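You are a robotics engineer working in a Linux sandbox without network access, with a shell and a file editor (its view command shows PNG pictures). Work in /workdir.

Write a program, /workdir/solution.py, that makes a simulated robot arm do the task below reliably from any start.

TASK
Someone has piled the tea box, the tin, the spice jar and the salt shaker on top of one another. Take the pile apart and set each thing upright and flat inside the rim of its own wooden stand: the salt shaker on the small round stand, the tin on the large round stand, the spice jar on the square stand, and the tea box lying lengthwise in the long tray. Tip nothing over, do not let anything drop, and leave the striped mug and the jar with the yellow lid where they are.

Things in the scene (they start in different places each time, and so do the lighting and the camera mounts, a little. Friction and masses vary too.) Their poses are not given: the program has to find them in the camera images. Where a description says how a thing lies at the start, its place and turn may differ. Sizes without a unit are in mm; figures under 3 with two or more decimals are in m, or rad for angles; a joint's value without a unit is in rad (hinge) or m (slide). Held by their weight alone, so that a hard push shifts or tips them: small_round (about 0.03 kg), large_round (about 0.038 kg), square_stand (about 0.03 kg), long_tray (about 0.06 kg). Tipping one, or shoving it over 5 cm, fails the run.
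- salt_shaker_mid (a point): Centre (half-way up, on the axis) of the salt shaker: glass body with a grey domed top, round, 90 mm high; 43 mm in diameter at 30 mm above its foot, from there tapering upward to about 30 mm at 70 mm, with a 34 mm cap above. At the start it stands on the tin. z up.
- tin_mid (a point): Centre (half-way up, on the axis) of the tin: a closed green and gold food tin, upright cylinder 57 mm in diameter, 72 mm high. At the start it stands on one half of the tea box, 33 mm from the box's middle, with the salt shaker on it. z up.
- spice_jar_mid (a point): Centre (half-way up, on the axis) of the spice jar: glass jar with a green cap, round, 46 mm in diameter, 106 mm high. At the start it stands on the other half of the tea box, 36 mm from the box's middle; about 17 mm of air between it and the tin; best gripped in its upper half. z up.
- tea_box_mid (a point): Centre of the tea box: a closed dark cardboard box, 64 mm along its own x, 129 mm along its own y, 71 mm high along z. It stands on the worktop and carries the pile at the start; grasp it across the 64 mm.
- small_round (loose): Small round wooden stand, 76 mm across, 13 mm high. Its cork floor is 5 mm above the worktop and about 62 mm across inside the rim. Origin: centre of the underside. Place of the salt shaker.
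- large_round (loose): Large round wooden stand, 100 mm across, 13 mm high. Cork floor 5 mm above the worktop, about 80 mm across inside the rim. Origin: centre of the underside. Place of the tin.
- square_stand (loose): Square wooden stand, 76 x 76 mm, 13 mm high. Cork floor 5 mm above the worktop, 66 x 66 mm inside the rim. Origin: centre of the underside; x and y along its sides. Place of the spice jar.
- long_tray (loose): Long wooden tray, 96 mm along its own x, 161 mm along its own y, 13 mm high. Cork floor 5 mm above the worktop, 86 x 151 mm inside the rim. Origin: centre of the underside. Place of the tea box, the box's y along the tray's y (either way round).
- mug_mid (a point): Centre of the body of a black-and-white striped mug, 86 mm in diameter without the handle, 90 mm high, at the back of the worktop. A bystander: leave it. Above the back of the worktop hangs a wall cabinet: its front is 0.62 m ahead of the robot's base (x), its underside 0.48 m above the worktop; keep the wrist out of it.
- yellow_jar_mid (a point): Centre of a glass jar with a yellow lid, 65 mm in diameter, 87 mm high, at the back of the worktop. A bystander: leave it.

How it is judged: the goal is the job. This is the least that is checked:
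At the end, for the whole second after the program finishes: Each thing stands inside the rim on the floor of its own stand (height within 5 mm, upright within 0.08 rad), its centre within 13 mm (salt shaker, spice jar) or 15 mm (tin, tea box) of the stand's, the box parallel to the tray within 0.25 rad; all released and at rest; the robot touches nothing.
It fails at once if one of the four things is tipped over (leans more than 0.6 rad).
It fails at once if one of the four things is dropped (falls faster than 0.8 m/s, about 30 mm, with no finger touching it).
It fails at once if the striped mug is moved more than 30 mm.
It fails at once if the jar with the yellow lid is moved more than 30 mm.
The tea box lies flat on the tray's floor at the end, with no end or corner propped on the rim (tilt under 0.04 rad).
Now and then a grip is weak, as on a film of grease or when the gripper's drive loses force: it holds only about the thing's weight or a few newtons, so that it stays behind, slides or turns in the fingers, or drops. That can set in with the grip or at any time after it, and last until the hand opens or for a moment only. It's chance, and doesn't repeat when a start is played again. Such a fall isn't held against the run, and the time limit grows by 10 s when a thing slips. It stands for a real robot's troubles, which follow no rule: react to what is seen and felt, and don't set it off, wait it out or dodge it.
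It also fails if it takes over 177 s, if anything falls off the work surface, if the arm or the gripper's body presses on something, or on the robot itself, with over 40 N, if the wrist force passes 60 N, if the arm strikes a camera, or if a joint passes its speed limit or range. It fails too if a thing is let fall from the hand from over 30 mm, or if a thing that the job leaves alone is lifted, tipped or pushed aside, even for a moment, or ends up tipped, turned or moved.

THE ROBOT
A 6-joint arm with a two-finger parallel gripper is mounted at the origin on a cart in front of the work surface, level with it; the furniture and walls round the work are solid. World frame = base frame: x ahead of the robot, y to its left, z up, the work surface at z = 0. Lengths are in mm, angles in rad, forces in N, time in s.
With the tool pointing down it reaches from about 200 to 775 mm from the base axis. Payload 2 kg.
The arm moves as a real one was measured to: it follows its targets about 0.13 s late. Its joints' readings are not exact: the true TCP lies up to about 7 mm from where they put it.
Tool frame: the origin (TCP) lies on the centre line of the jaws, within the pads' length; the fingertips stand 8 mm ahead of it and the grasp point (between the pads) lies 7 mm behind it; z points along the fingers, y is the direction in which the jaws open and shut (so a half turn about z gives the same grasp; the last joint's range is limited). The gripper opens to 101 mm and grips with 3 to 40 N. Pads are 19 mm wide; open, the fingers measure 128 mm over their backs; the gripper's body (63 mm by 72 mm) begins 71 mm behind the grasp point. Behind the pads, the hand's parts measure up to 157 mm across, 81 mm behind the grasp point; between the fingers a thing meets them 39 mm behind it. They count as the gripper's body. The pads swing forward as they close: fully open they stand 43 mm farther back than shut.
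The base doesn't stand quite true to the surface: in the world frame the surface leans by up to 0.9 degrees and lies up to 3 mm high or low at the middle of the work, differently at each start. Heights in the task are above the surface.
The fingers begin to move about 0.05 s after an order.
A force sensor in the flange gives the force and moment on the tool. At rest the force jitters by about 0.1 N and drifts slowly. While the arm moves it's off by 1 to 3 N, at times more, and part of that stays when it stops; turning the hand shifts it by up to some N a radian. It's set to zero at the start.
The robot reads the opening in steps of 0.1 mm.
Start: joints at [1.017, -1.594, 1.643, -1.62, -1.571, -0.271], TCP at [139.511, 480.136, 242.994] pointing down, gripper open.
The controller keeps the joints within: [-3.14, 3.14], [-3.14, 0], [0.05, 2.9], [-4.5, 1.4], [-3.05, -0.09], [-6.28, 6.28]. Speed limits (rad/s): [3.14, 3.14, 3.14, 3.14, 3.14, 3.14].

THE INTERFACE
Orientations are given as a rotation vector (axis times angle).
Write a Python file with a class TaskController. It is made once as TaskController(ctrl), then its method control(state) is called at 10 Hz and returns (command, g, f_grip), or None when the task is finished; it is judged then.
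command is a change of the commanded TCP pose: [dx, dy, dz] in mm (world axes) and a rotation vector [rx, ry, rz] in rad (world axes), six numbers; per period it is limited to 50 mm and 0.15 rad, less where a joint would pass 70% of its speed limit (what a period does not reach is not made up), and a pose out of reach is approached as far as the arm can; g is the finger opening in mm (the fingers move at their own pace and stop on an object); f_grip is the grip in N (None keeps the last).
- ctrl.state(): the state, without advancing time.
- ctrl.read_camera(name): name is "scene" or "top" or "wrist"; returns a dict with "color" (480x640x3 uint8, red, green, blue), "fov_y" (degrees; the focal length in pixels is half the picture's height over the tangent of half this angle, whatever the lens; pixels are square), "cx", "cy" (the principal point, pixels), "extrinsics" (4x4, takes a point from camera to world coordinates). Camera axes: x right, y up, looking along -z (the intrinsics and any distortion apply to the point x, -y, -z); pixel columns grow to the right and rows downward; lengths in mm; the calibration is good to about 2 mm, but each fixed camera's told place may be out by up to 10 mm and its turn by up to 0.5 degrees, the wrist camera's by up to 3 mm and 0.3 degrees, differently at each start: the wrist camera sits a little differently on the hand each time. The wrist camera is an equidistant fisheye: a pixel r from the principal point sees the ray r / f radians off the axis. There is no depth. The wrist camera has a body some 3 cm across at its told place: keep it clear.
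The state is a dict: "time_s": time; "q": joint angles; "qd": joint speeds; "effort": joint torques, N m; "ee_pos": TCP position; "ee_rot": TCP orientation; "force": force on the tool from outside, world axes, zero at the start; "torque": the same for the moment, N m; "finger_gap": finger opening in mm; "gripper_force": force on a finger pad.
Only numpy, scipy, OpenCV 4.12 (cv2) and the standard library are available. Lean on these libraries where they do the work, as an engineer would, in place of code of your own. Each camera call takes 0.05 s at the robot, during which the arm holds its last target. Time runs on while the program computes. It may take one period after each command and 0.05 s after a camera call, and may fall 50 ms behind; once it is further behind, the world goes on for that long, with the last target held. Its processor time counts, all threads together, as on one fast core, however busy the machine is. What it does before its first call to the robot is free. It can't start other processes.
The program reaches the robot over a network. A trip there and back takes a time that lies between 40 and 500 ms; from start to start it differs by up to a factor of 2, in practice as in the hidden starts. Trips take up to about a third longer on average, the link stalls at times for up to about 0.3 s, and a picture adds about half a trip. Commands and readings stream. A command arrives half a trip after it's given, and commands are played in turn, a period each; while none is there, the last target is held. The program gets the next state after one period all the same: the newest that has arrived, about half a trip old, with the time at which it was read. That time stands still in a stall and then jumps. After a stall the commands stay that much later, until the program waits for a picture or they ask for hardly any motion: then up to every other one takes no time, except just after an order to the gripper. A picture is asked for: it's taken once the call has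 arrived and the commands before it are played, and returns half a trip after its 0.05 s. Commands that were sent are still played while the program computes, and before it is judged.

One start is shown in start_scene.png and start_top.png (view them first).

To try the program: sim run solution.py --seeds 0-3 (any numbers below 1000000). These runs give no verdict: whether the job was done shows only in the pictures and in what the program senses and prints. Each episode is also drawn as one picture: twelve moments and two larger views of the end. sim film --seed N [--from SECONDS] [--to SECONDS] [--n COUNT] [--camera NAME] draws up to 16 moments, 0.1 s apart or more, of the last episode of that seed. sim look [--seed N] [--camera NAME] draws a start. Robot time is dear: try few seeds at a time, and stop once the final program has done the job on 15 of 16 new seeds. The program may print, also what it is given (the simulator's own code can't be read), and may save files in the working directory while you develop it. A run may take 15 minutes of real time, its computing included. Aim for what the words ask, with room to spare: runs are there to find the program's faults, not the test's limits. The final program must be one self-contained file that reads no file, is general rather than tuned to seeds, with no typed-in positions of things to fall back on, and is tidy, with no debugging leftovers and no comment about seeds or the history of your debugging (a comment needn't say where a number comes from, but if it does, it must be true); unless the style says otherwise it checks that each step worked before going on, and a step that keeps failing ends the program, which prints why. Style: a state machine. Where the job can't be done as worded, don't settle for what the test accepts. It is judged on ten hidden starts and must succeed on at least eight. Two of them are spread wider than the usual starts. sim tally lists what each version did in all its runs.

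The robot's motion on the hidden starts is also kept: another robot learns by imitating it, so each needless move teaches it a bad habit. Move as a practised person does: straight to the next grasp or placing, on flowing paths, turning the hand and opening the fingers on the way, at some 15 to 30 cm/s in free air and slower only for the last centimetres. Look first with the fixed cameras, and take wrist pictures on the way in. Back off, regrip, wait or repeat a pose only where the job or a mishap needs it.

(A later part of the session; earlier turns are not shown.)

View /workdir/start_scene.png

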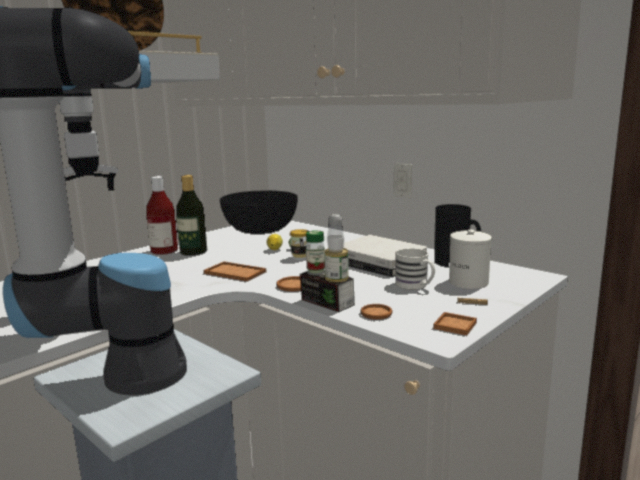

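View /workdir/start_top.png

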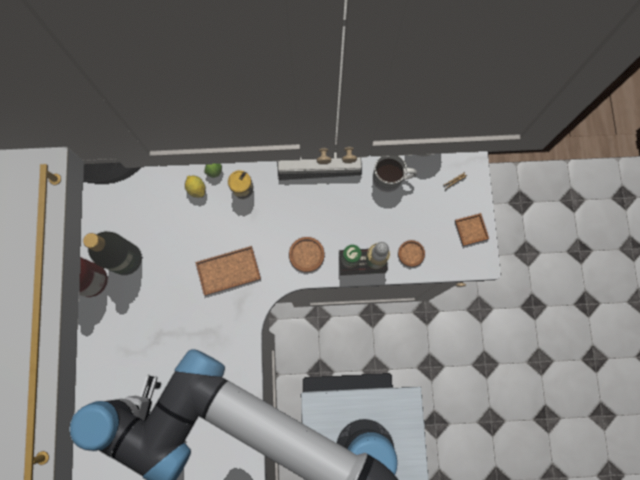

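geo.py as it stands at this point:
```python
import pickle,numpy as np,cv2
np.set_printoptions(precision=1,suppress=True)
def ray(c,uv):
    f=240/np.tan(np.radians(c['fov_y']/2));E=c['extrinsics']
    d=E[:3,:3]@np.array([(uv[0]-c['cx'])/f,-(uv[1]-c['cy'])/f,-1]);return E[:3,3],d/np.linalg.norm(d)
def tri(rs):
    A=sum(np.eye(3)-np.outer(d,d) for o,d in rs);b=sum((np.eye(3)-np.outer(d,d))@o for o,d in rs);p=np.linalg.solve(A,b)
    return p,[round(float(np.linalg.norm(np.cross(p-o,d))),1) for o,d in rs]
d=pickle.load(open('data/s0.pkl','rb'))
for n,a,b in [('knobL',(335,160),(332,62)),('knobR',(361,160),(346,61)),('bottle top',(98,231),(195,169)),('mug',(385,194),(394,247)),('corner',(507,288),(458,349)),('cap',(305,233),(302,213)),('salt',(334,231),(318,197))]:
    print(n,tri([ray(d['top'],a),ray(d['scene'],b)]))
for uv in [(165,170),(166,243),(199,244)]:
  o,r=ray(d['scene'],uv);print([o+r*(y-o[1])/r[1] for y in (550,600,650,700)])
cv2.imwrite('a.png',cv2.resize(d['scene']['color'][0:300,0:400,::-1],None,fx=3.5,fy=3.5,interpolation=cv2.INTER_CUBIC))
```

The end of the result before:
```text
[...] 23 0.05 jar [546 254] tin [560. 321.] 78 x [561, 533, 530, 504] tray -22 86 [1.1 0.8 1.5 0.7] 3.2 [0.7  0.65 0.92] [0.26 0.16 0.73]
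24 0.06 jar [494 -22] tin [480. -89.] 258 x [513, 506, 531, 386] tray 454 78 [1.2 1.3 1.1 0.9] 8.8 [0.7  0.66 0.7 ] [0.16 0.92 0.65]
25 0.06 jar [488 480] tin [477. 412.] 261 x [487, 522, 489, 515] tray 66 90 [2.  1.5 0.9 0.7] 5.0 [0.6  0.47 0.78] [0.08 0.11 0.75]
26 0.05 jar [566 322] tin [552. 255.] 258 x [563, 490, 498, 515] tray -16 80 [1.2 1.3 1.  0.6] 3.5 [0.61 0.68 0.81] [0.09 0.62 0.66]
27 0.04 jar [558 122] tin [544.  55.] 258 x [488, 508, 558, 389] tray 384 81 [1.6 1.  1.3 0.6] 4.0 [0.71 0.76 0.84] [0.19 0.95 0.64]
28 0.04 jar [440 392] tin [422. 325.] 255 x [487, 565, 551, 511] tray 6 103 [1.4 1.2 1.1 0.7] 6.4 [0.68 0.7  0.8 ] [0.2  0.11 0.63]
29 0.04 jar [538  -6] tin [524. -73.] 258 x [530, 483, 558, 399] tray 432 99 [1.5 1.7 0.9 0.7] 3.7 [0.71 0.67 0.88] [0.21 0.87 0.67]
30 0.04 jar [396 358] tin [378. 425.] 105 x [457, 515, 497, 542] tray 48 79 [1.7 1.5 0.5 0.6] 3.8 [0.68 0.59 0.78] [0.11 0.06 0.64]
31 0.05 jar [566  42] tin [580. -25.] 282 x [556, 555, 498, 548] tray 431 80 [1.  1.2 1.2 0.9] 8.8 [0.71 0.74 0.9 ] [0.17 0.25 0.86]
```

```bash
cd /workdir; (sed '/^if __name__/,$d' vis0.py; cat <<'E'
import pickle,hashlib
from scipy.spatial.transform import Rotation as Ro
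def rot(yaw,tilt): return Ro.from_euler('ZY',[yaw,tilt])*Ro.from_euler('x',np.pi)
class TaskController:
    def __init__(s,c): s.c=c;s.gen=s.run();s.log=[];s.pics=[];s.g=100
    def control(s,st):
        s.st=st
        try: cmd=next(s.gen)
        except StopIteration:
            h=hashlib.md5(s.top['extrinsics'].tobytes()).hexdigest()[:6]
            pickle.dump(dict(top=s.top,pics=s.pics,log=s.log,o=s.o),open(f'/workdir/data/t_{h}.pkl','wb'));print(h);return None
        s.log.append((st,s.p.copy(),s.g));return cmd,s.g,None
    def snap(s,tag):
        c=s.c.read_camera('wrist');s.pics.append((tag,c,s.c.state(),s.p.copy(),len(s.log)))
    def go(s,p,at=None,tag=''):
        p=np.array(p,float);p0=s.p.copy();n=int(max(np.linalg.norm((p-p0)[:3])/280,abs(p-p0)[3:].max()/1.3)*15)+3
        for i in range(1,n+1):
            u=i/n;q=p0+(p-p0)*u*u*(3-2*u)
            cmd=np.r_[(q-s.p)[:3],(rot(*q[3:])*rot(*s.p[3:]).inv()).as_rotvec()];s.p=q;yield cmd
            if at and i==n-at:s.snap(tag)
    def wait(s,n):
        for _ in range(n): yield np.zeros(6)
    def run(s):
        s.top=s.c.read_camera('top');o=s.o=survey(Pic(s.top))[0]
        X=Ro.from_rotvec(s.st['ee_rot']).as_matrix()[:,0];s.p=np.r_[s.st['ee_pos'],np.arctan2(X[1],X[0]),0]
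        s.g=65;r=np.radians
        yield from s.go([o['tin'][0]-25,o['tin'][1],280,r(190),r(14)],4,'moving')
        yield from s.wait(3);s.snap('pile');s.g=46
        yield from s.go([o['jar'][0]-35,o['jar'][1],275,r(235),r(14)]);s.snap('pile');s.g=85
        yield from s.go([min(500,o['jar'][0]),(o['jar'][1]+o['tin'][1])/2,270,r(270),0]);s.snap('pile');s.g=20
        n=min(('small','large','square'),key=lambda n:abs(abs(o[n][1]-o['tin'][1])-200))
        yield from s.go([min(o[n][0],510),o[n][1],260,r(230),0])
        yield from s.go([min(o[n][0],510),o[n][1],150,r(230),0],3,'moving');yield from s.wait(3);s.snap(n)
E
) > tour.py; sim run tour.py --seeds 0,17,20,23,24,25 2>&1 | tail -40
```

```text
seed 0: ran (11.14 s)
  peaks (forces smoothed over 0.04 s; joint_speed as a share of its limit): {'wrist_N': 1.49, 'joint_speed': 0.48}
  printed:
    756bac
seed 17: ran (10.23 s)
  peaks (forces smoothed over 0.04 s; joint_speed as a share of its limit): {'wrist_N': 1.49, 'joint_speed': 0.44}
  printed:
    4d8101
seed 20: stopped at 1.31 s: the arm or the gripper's body pressed on something with over 40 N (arm wrist2 on shelf_1_c0) (1.31 s)
  peaks (forces smoothed over 0.04 s; joint_speed as a share of its limit): {'wrist_N': 0.71, 'joint_speed': 0.4}
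seed 23: ran (10.6 s)
  peaks (forces smoothed over 0.04 s; joint_speed as a share of its limit): {'wrist_N': 1.49, 'joint_speed': 0.48}
  printed:
    0af42c
seed 24: ran (11.67 s)
  peaks (forces smoothed over 0.04 s; joint_speed as a share of its limit): {'wrist_N': 1.53, 'joint_speed': 0.51}
  printed:
    ece0e3
seed 25: ran (10.75 s)
  peaks (forces smoothed over 0.04 s; joint_speed as a share of its limit): {'wrist_N': 1.51, 'joint_speed': 0.44}
  printed:
    d28c62
seed 0 drawn, picture: /workdir/pics/film_40_0.png
seed 17 drawn, picture: /workdir/pics/film_40_17.png
seed 20 drawn, picture: /workdir/pics/film_40_20.png
seed 23 drawn, picture: /workdir/pics/film_40_23.png
seed 24 drawn, picture: /workdir/pics/film_40_24.png
seed 25 drawn, picture: /workdir/pics/film_40_25.png
6 run
```

```bash
cd /workdir; cat >> geo.py <<'E'
print('shelf',tri([ray(d['top'],(79,135)),ray(d['scene'],(227,45))]))
o,r=ray(d['top'],(50,470));print([o+r*(z-o[2])/r[2] for z in (550,600,650)])
o,r=ray(d['scene'],(227,70));print([o+r*(y-o[1])/r[1] for y in (500,550,600)])
E
python3 geo.py | tail -3; python3 - <<'E'
import pickle,glob,cv2,numpy as np
rows=[]
for f in ['756bac','4d8101','0af42c','ece0e3','d28c62']:
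    d=pickle.load(open(f'/workdir/data/t_{f}.pkl','rb'))
    rows.append([p[1]['color'][...,::-1] for p in d['pics']])
cv2.imwrite('/workdir/a.png',np.vstack([np.hstack(rows[0][:3]),np.hstack(rows[0][3:])]))
cv2.imwrite('/workdir/b.png',np.vstack([np.hstack(r[1:4]) for r in rows[1:]]))
E
```

View /workdir/a.png

View /workdir/b.png

View /workdir/pics/film_40_20.png

```text
shelf (array([627.1, 518.6, 647.6]), [3.8, 3.8])
[array([ 57.5, 564.6, 550. ]), array([ 65.5, 542.7, 600. ]), array([ 73.5, 520.7, 650. ])]
[array([610.3, 500. , 573.7]), array([648.2, 550. , 576.8]), array([686.1, 600. , 579.9])]
```

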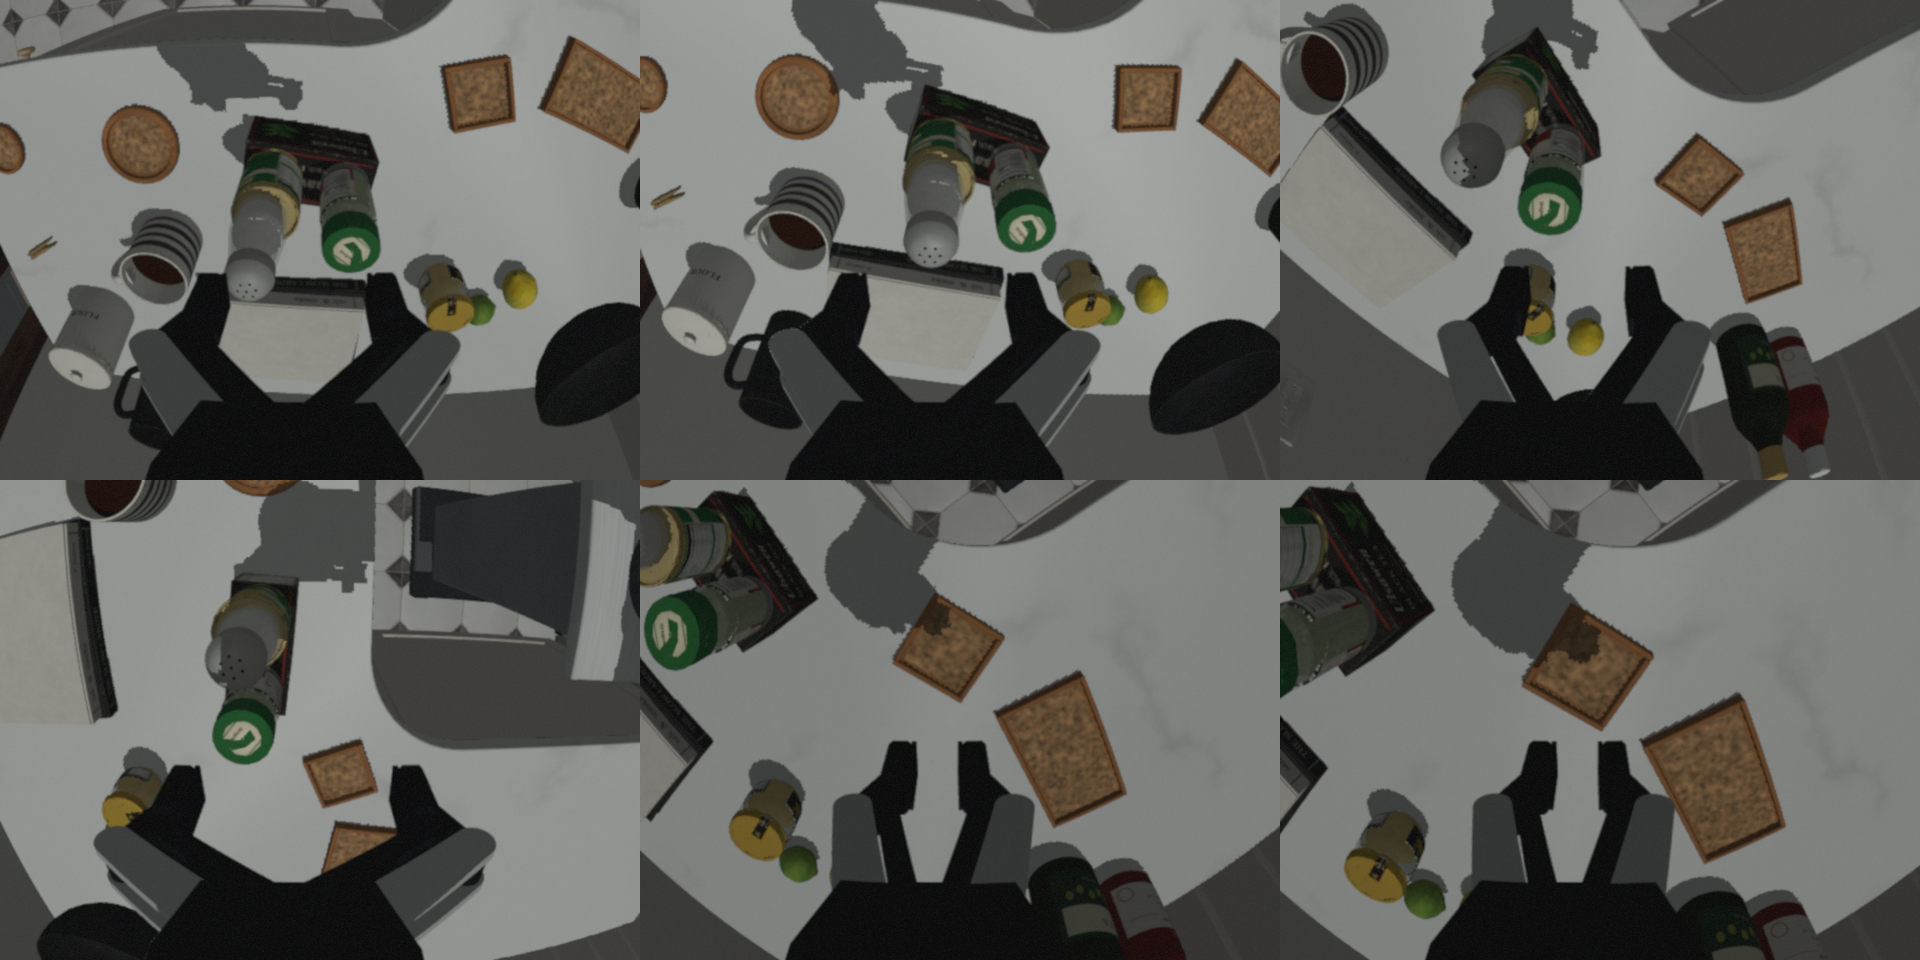

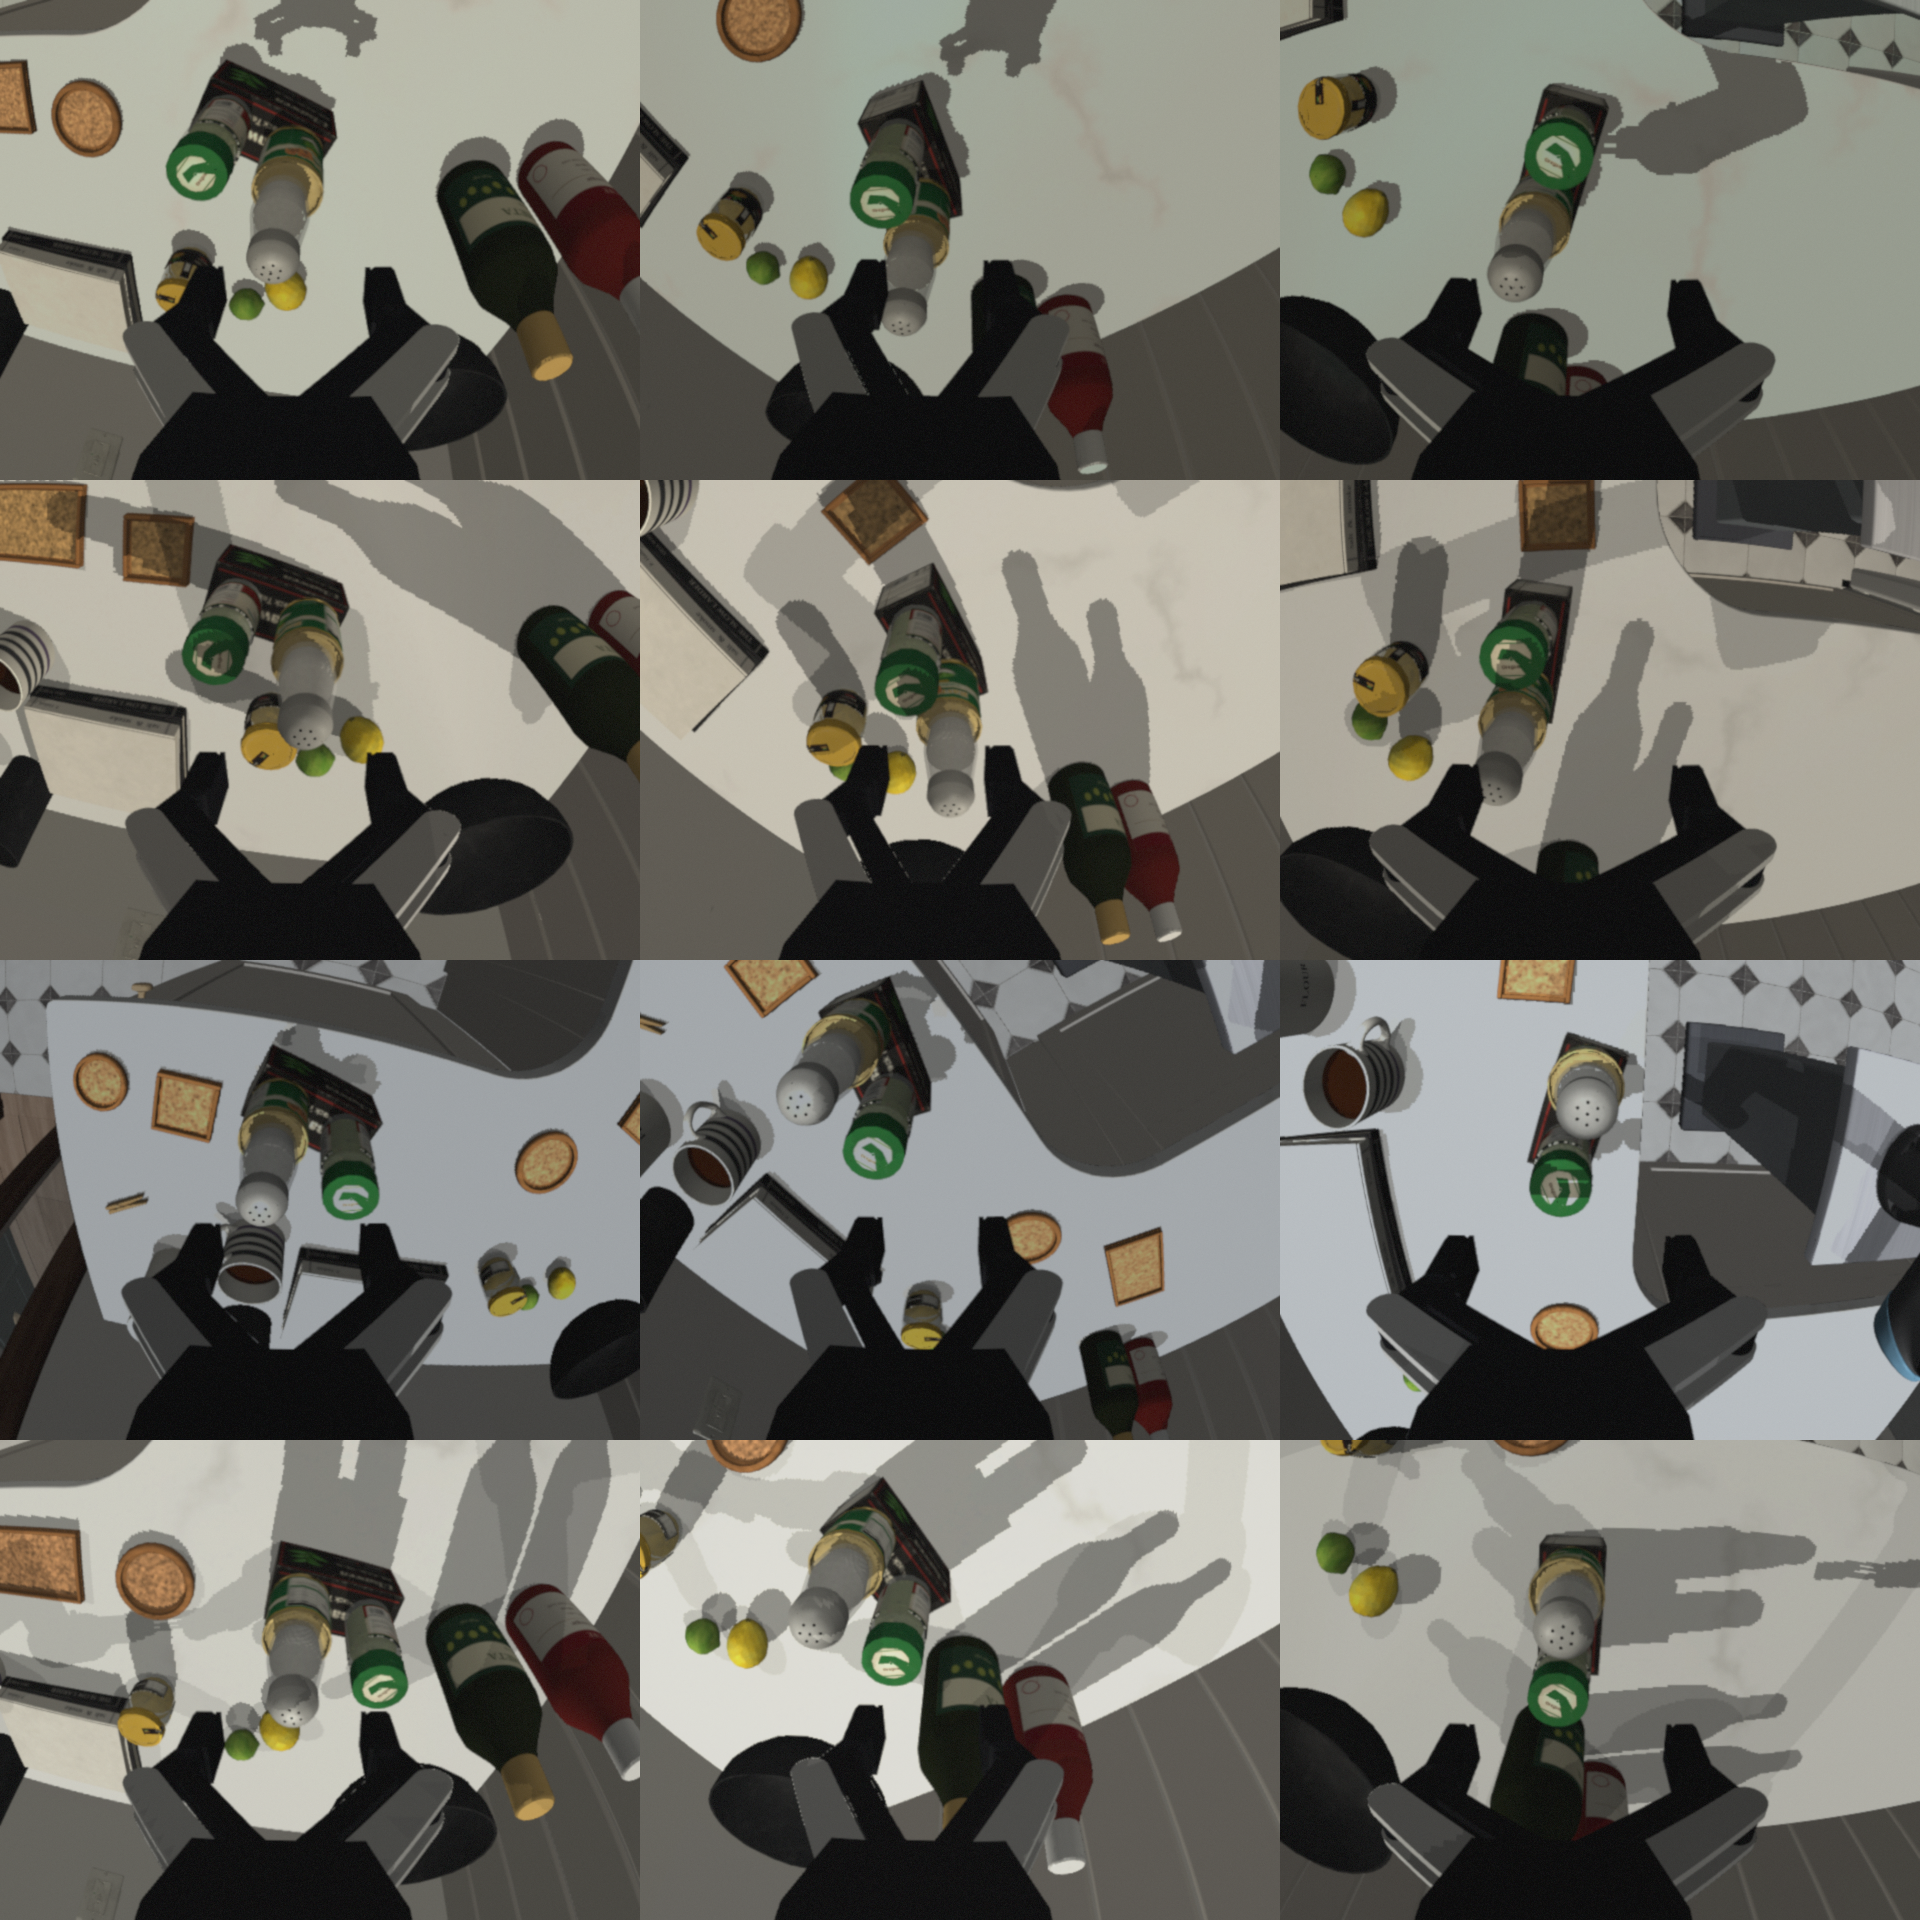

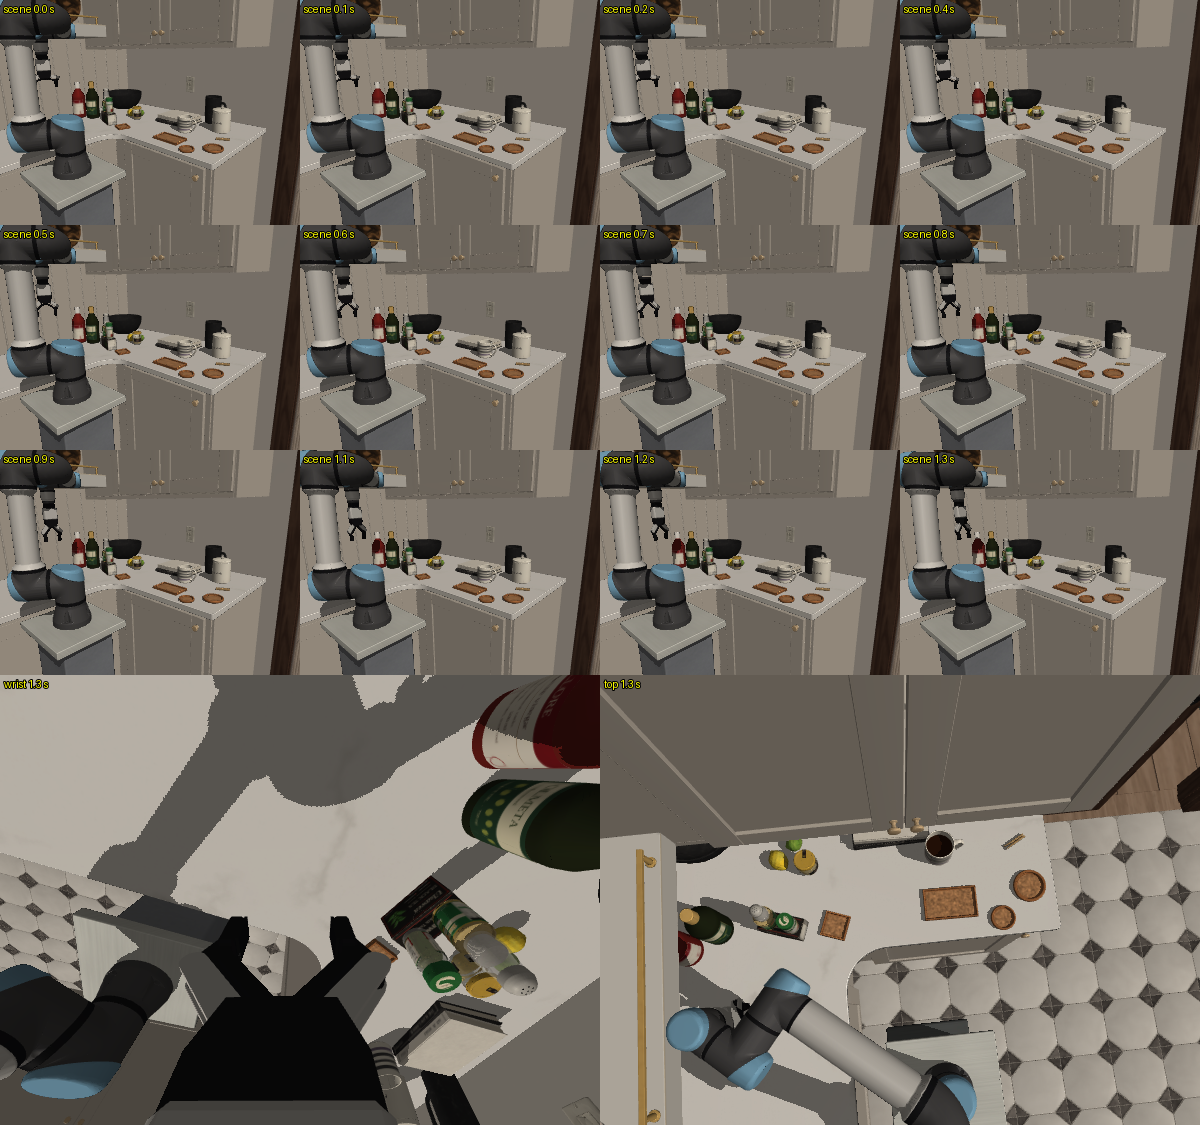

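```bash
cd /workdir; python3 - <<'E'
import pickle,glob,cv2,numpy as np
L=lambda f:pickle.load(open(f'/workdir/data/t_{f}.pkl','rb'))
g=lambda im:cv2.resize((255*(im/255.)**0.75).astype(np.uint8)[...,::-1],None,fx=4,fy=4,interpolation=cv2.INTER_CUBIC)
a=L('756bac')['pics'][1][1]['color'][70:290,230:450];b=L('ece0e3')['pics'][2][1]['color'][10:230,110:330]
cv2.imwrite('a.png',np.hstack([g(a),g(b)]))
d=L('756bac');np.set_printoptions(precision=2,suppress=True,linewidth=200)
for st,p,gg in d['log'][:60]: print(round(st['time_s'],2),p[:3],st['ee_pos'],st['force'],gg,round(st['finger_gap'],1))
E
```

View /workdir/a.png

```text
0.0 [140.59 478.97 243.1 ] [139.51 480.14 242.99] [0. 0. 0.] 65 100.8
0.26 [143.74 475.57 243.41] [139.51 480.14 242.99] [-0.05  0.13  0.05] 65 100.8
0.38 [148.81 470.08 243.91] [139.6  480.07 243.01] [-0.33  0.31  0.41] 65 99.6
0.47 [155.68 462.66 244.58] [140.27 479.25 243.05] [-0.13 -0.05 -0.81] 65 92.5
0.56 [164.2  453.45 245.42] [142.05 477.36 243.22] [-1.2   1.05 -0.84] 65 83.8
0.68 [174.24 442.6  246.41] [146.7  472.36 243.68] [-2.24  1.   -0.05] 65 68.1
0.77 [185.65 430.26 247.53] [152.13 466.54 244.21] [-2.82  0.32  1.3 ] 65 65.0
0.88 [198.3  416.58 248.78] [159.94 458.18 245.  ] [-0.95  0.07 -0.71] 65 65.0
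0.98 [212.06 401.71 250.13] [167.83 449.66 245.77] [-2.15  0.14 -1.38] 65 65.0
1.06 [226.78 385.79 251.58] [175.11 441.83 246.46] [-1.77  1.53 -0.29] 65 65.0
1.18 [242.33 368.99 253.11] [189.44 426.49 247.89] [-1.43  0.17 -0.29] 65 65.0
1.26 [258.57 351.43 254.7 ] [199.04 416.18 248.84] [-2.75  0.55 -0.3 ] 65 65.0
1.38 [275.36 333.29 256.35] [215.18 398.83 250.42] [-2.88  2.19 -2.22] 65 65.0
1.48 [292.56 314.69 258.05] [231.32 381.46 252.  ] [-2.59  0.79  0.22] 65 65.0
1.57 [310.03 295.8  259.76] [245.72 365.98 253.42] [-4.29  0.62 -0.58] 65 65.0
1.67 [327.65 276.76 261.5 ] [260.66 349.89 254.88] [-3.01 -0.86 -0.39] 65 65.0
1.77 [345.26 257.71 263.23] [277.45 331.78 256.52] [-4.69  2.04 -1.96] 65 65.0
1.87 [362.74 238.82 264.95] [294.65 313.24 258.21] [-3.76 -0.81 -0.79] 65 65.0
1.96 [379.94 220.23 266.64] [310.64 296.   259.78] [-3.44 -2.48 -1.01] 65 65.0
2.08 [396.73 202.08 268.29] [332.59 272.28 261.93] [-5.79 -1.58 -0.9 ] 65 65.0
2.18 [412.97 184.53 269.89] [350.11 253.34 263.64] [-7.26 -1.58 -1.49] 65 65.0
2.27 [428.52 167.72 271.42] [364.58 237.7  265.06] [-6.31 -1.26  0.29] 65 65.0
2.38 [443.24 151.8  272.86] [383.07 217.66 266.87] [-7.75 -3.21 -0.89] 65 65.0
2.47 [456.99 136.93 274.22] [398.36 201.15 268.43] [-6.27 -2.58 -0.74] 65 65.0
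2.57 [469.65 123.25 275.46] [414.41 183.69 269.95] [-6.15 -4.07 -0.24] 65 65.0
2.66 [481.06 110.92 276.58] [428.54 168.35 271.33] [-6.42 -3.93 -1.21] 65 65.0
2.77 [491.1  100.07 277.57] [445.53 149.89 272.95] [-5.39 -3.54 -3.27] 65 65.0
2.88 [499.62  90.86 278.41] [459.03 135.21 274.34] [-5.86 -5.79 -1.3 ] 65 65.0
2.98 [506.49  83.43 279.09] [471.4  121.75 275.56] [-5.92 -5.46 -1.18] 65 65.0
3.34 [511.56  77.95 279.58] [498.95  91.46 278.25] [-6.47 -6.59 -1.59] 65 65.0
3.41 [514.71  74.54 279.89] [499.5   90.93 278.35] [-7.84 -5.68 -1.3 ] 65 65.0
3.54 [515.79  73.38 280.  ] [504.55  85.65 278.93] [-6.08 -6.21 -2.87] 65 65.0
3.63 [515.79  73.38 280.  ] [509.01  80.79 279.34] [-6.92 -7.05 -3.04] 65 65.0
3.73 [515.79  73.38 280.  ] [512.57  76.86 279.65] [-6.98 -6.88 -1.6 ] 65 65.0
3.84 [515.79  73.38 280.  ] [514.99  74.18 279.89] [-6.05 -6.86 -1.19] 65 65.0
3.93 [515.73  74.73 279.9 ] [515.59  73.55 279.94] [-6.78 -6.39 -1.82] 46 65.0
4.27 [515.58  78.46 279.63] [515.79  73.38 280.  ] [-6.61 -6.19 -1.32] 46 65.0
4.38 [515.35  84.1  279.22] [515.78  73.5  280.  ] [-6.89 -6.28 -1.71] 46 62.0
4.46 [515.06  91.17 278.7 ] [515.75  74.11 279.95] [-5.83 -6.44 -1.84] 46 52.6
4.57 [514.74  99.19 278.12] [515.65  76.53 279.77] [-5.68 -6.86 -1.89] 46 46.1
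4.67 [514.39 107.69 277.5 ] [515.46  81.29 279.41] [-6.21 -8.22 -1.53] 46 45.9
4.78 [514.05 116.19 276.88] [515.2   88.01 278.92] [-6.66 -8.55 -1.74] 46 45.9
4.87 [513.72 124.21 276.3 ] [514.96  94.14 278.41] [-5.45 -8.95 -1.18] 46 45.9
4.97 [513.44 131.28 275.78] [514.6  102.91 277.82] [-5.41 -9.44 -1.62] 46 45.9
5.08 [513.21 136.92 275.37] [514.24 111.99 277.16] [-5.25 -8.98 -2.8 ] 46 45.9
5.17 [513.05 140.65 275.1 ] [513.94 119.48 276.61] [ -5.55 -11.46  -2.19] 46 45.9
5.28 [513. 142. 275.] [513.65 126.9  276.08] [ -4.51 -10.47  -1.8 ] 46 45.9
5.36 [512.64 141.04 274.86] [513.44 132.06 275.7 ] [-4.31 -9.37 -0.7 ] 85 45.9
5.73 [511.65 138.43 274.48] [513.02 141.86 274.99] [ -3.32 -10.38  -0.95] 85 45.9
5.83 [510.19 134.59 273.92] [512.92 141.85 274.96] [ -3.7  -10.07  -1.58] 85 50.0
5.93 [508.42 129.92 273.24] [512.62 141.15 274.86] [-3.05 -9.81 -0.8 ] 85 62.7
6.03 [506.5  124.84 272.5 ] [511.94 139.38 274.59] [-3.9  -9.17 -0.37] 85 74.3
6.13 [504.58 119.77 271.76] [510.67 135.86 274.09] [ -4.09 -10.39  -1.17] 85 84.8
6.21 [502.81 115.1  271.08] [509.55 132.8  273.63] [ -3.53 -10.95  -0.67] 85 84.9
6.32 [501.35 111.26 270.52] [507.72 127.95 272.86] [ -3.74 -11.03   0.22] 85 84.9
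6.42 [500.36 108.65 270.14] [505.71 122.63 272.05] [ -3.28 -10.39  -1.46] 85 85.0
6.53 [500.   107.69 270.  ] [503.91 117.93 271.35] [ -2.27 -11.79  -0.86] 85 85.0
6.63 [499.38 110.77 269.83] [502.23 113.59 270.75] [ -1.4  -10.34  -0.38] 20 85.0
6.97 [497.64 119.34 269.36] [500.04 107.87 270.01] [ -1.03 -10.33   0.06] 20 85.0
7.08 [494.99 132.4  268.65] [499.99 107.88 270.  ] [ -0.69 -10.52  -0.26] 20 83.0
```

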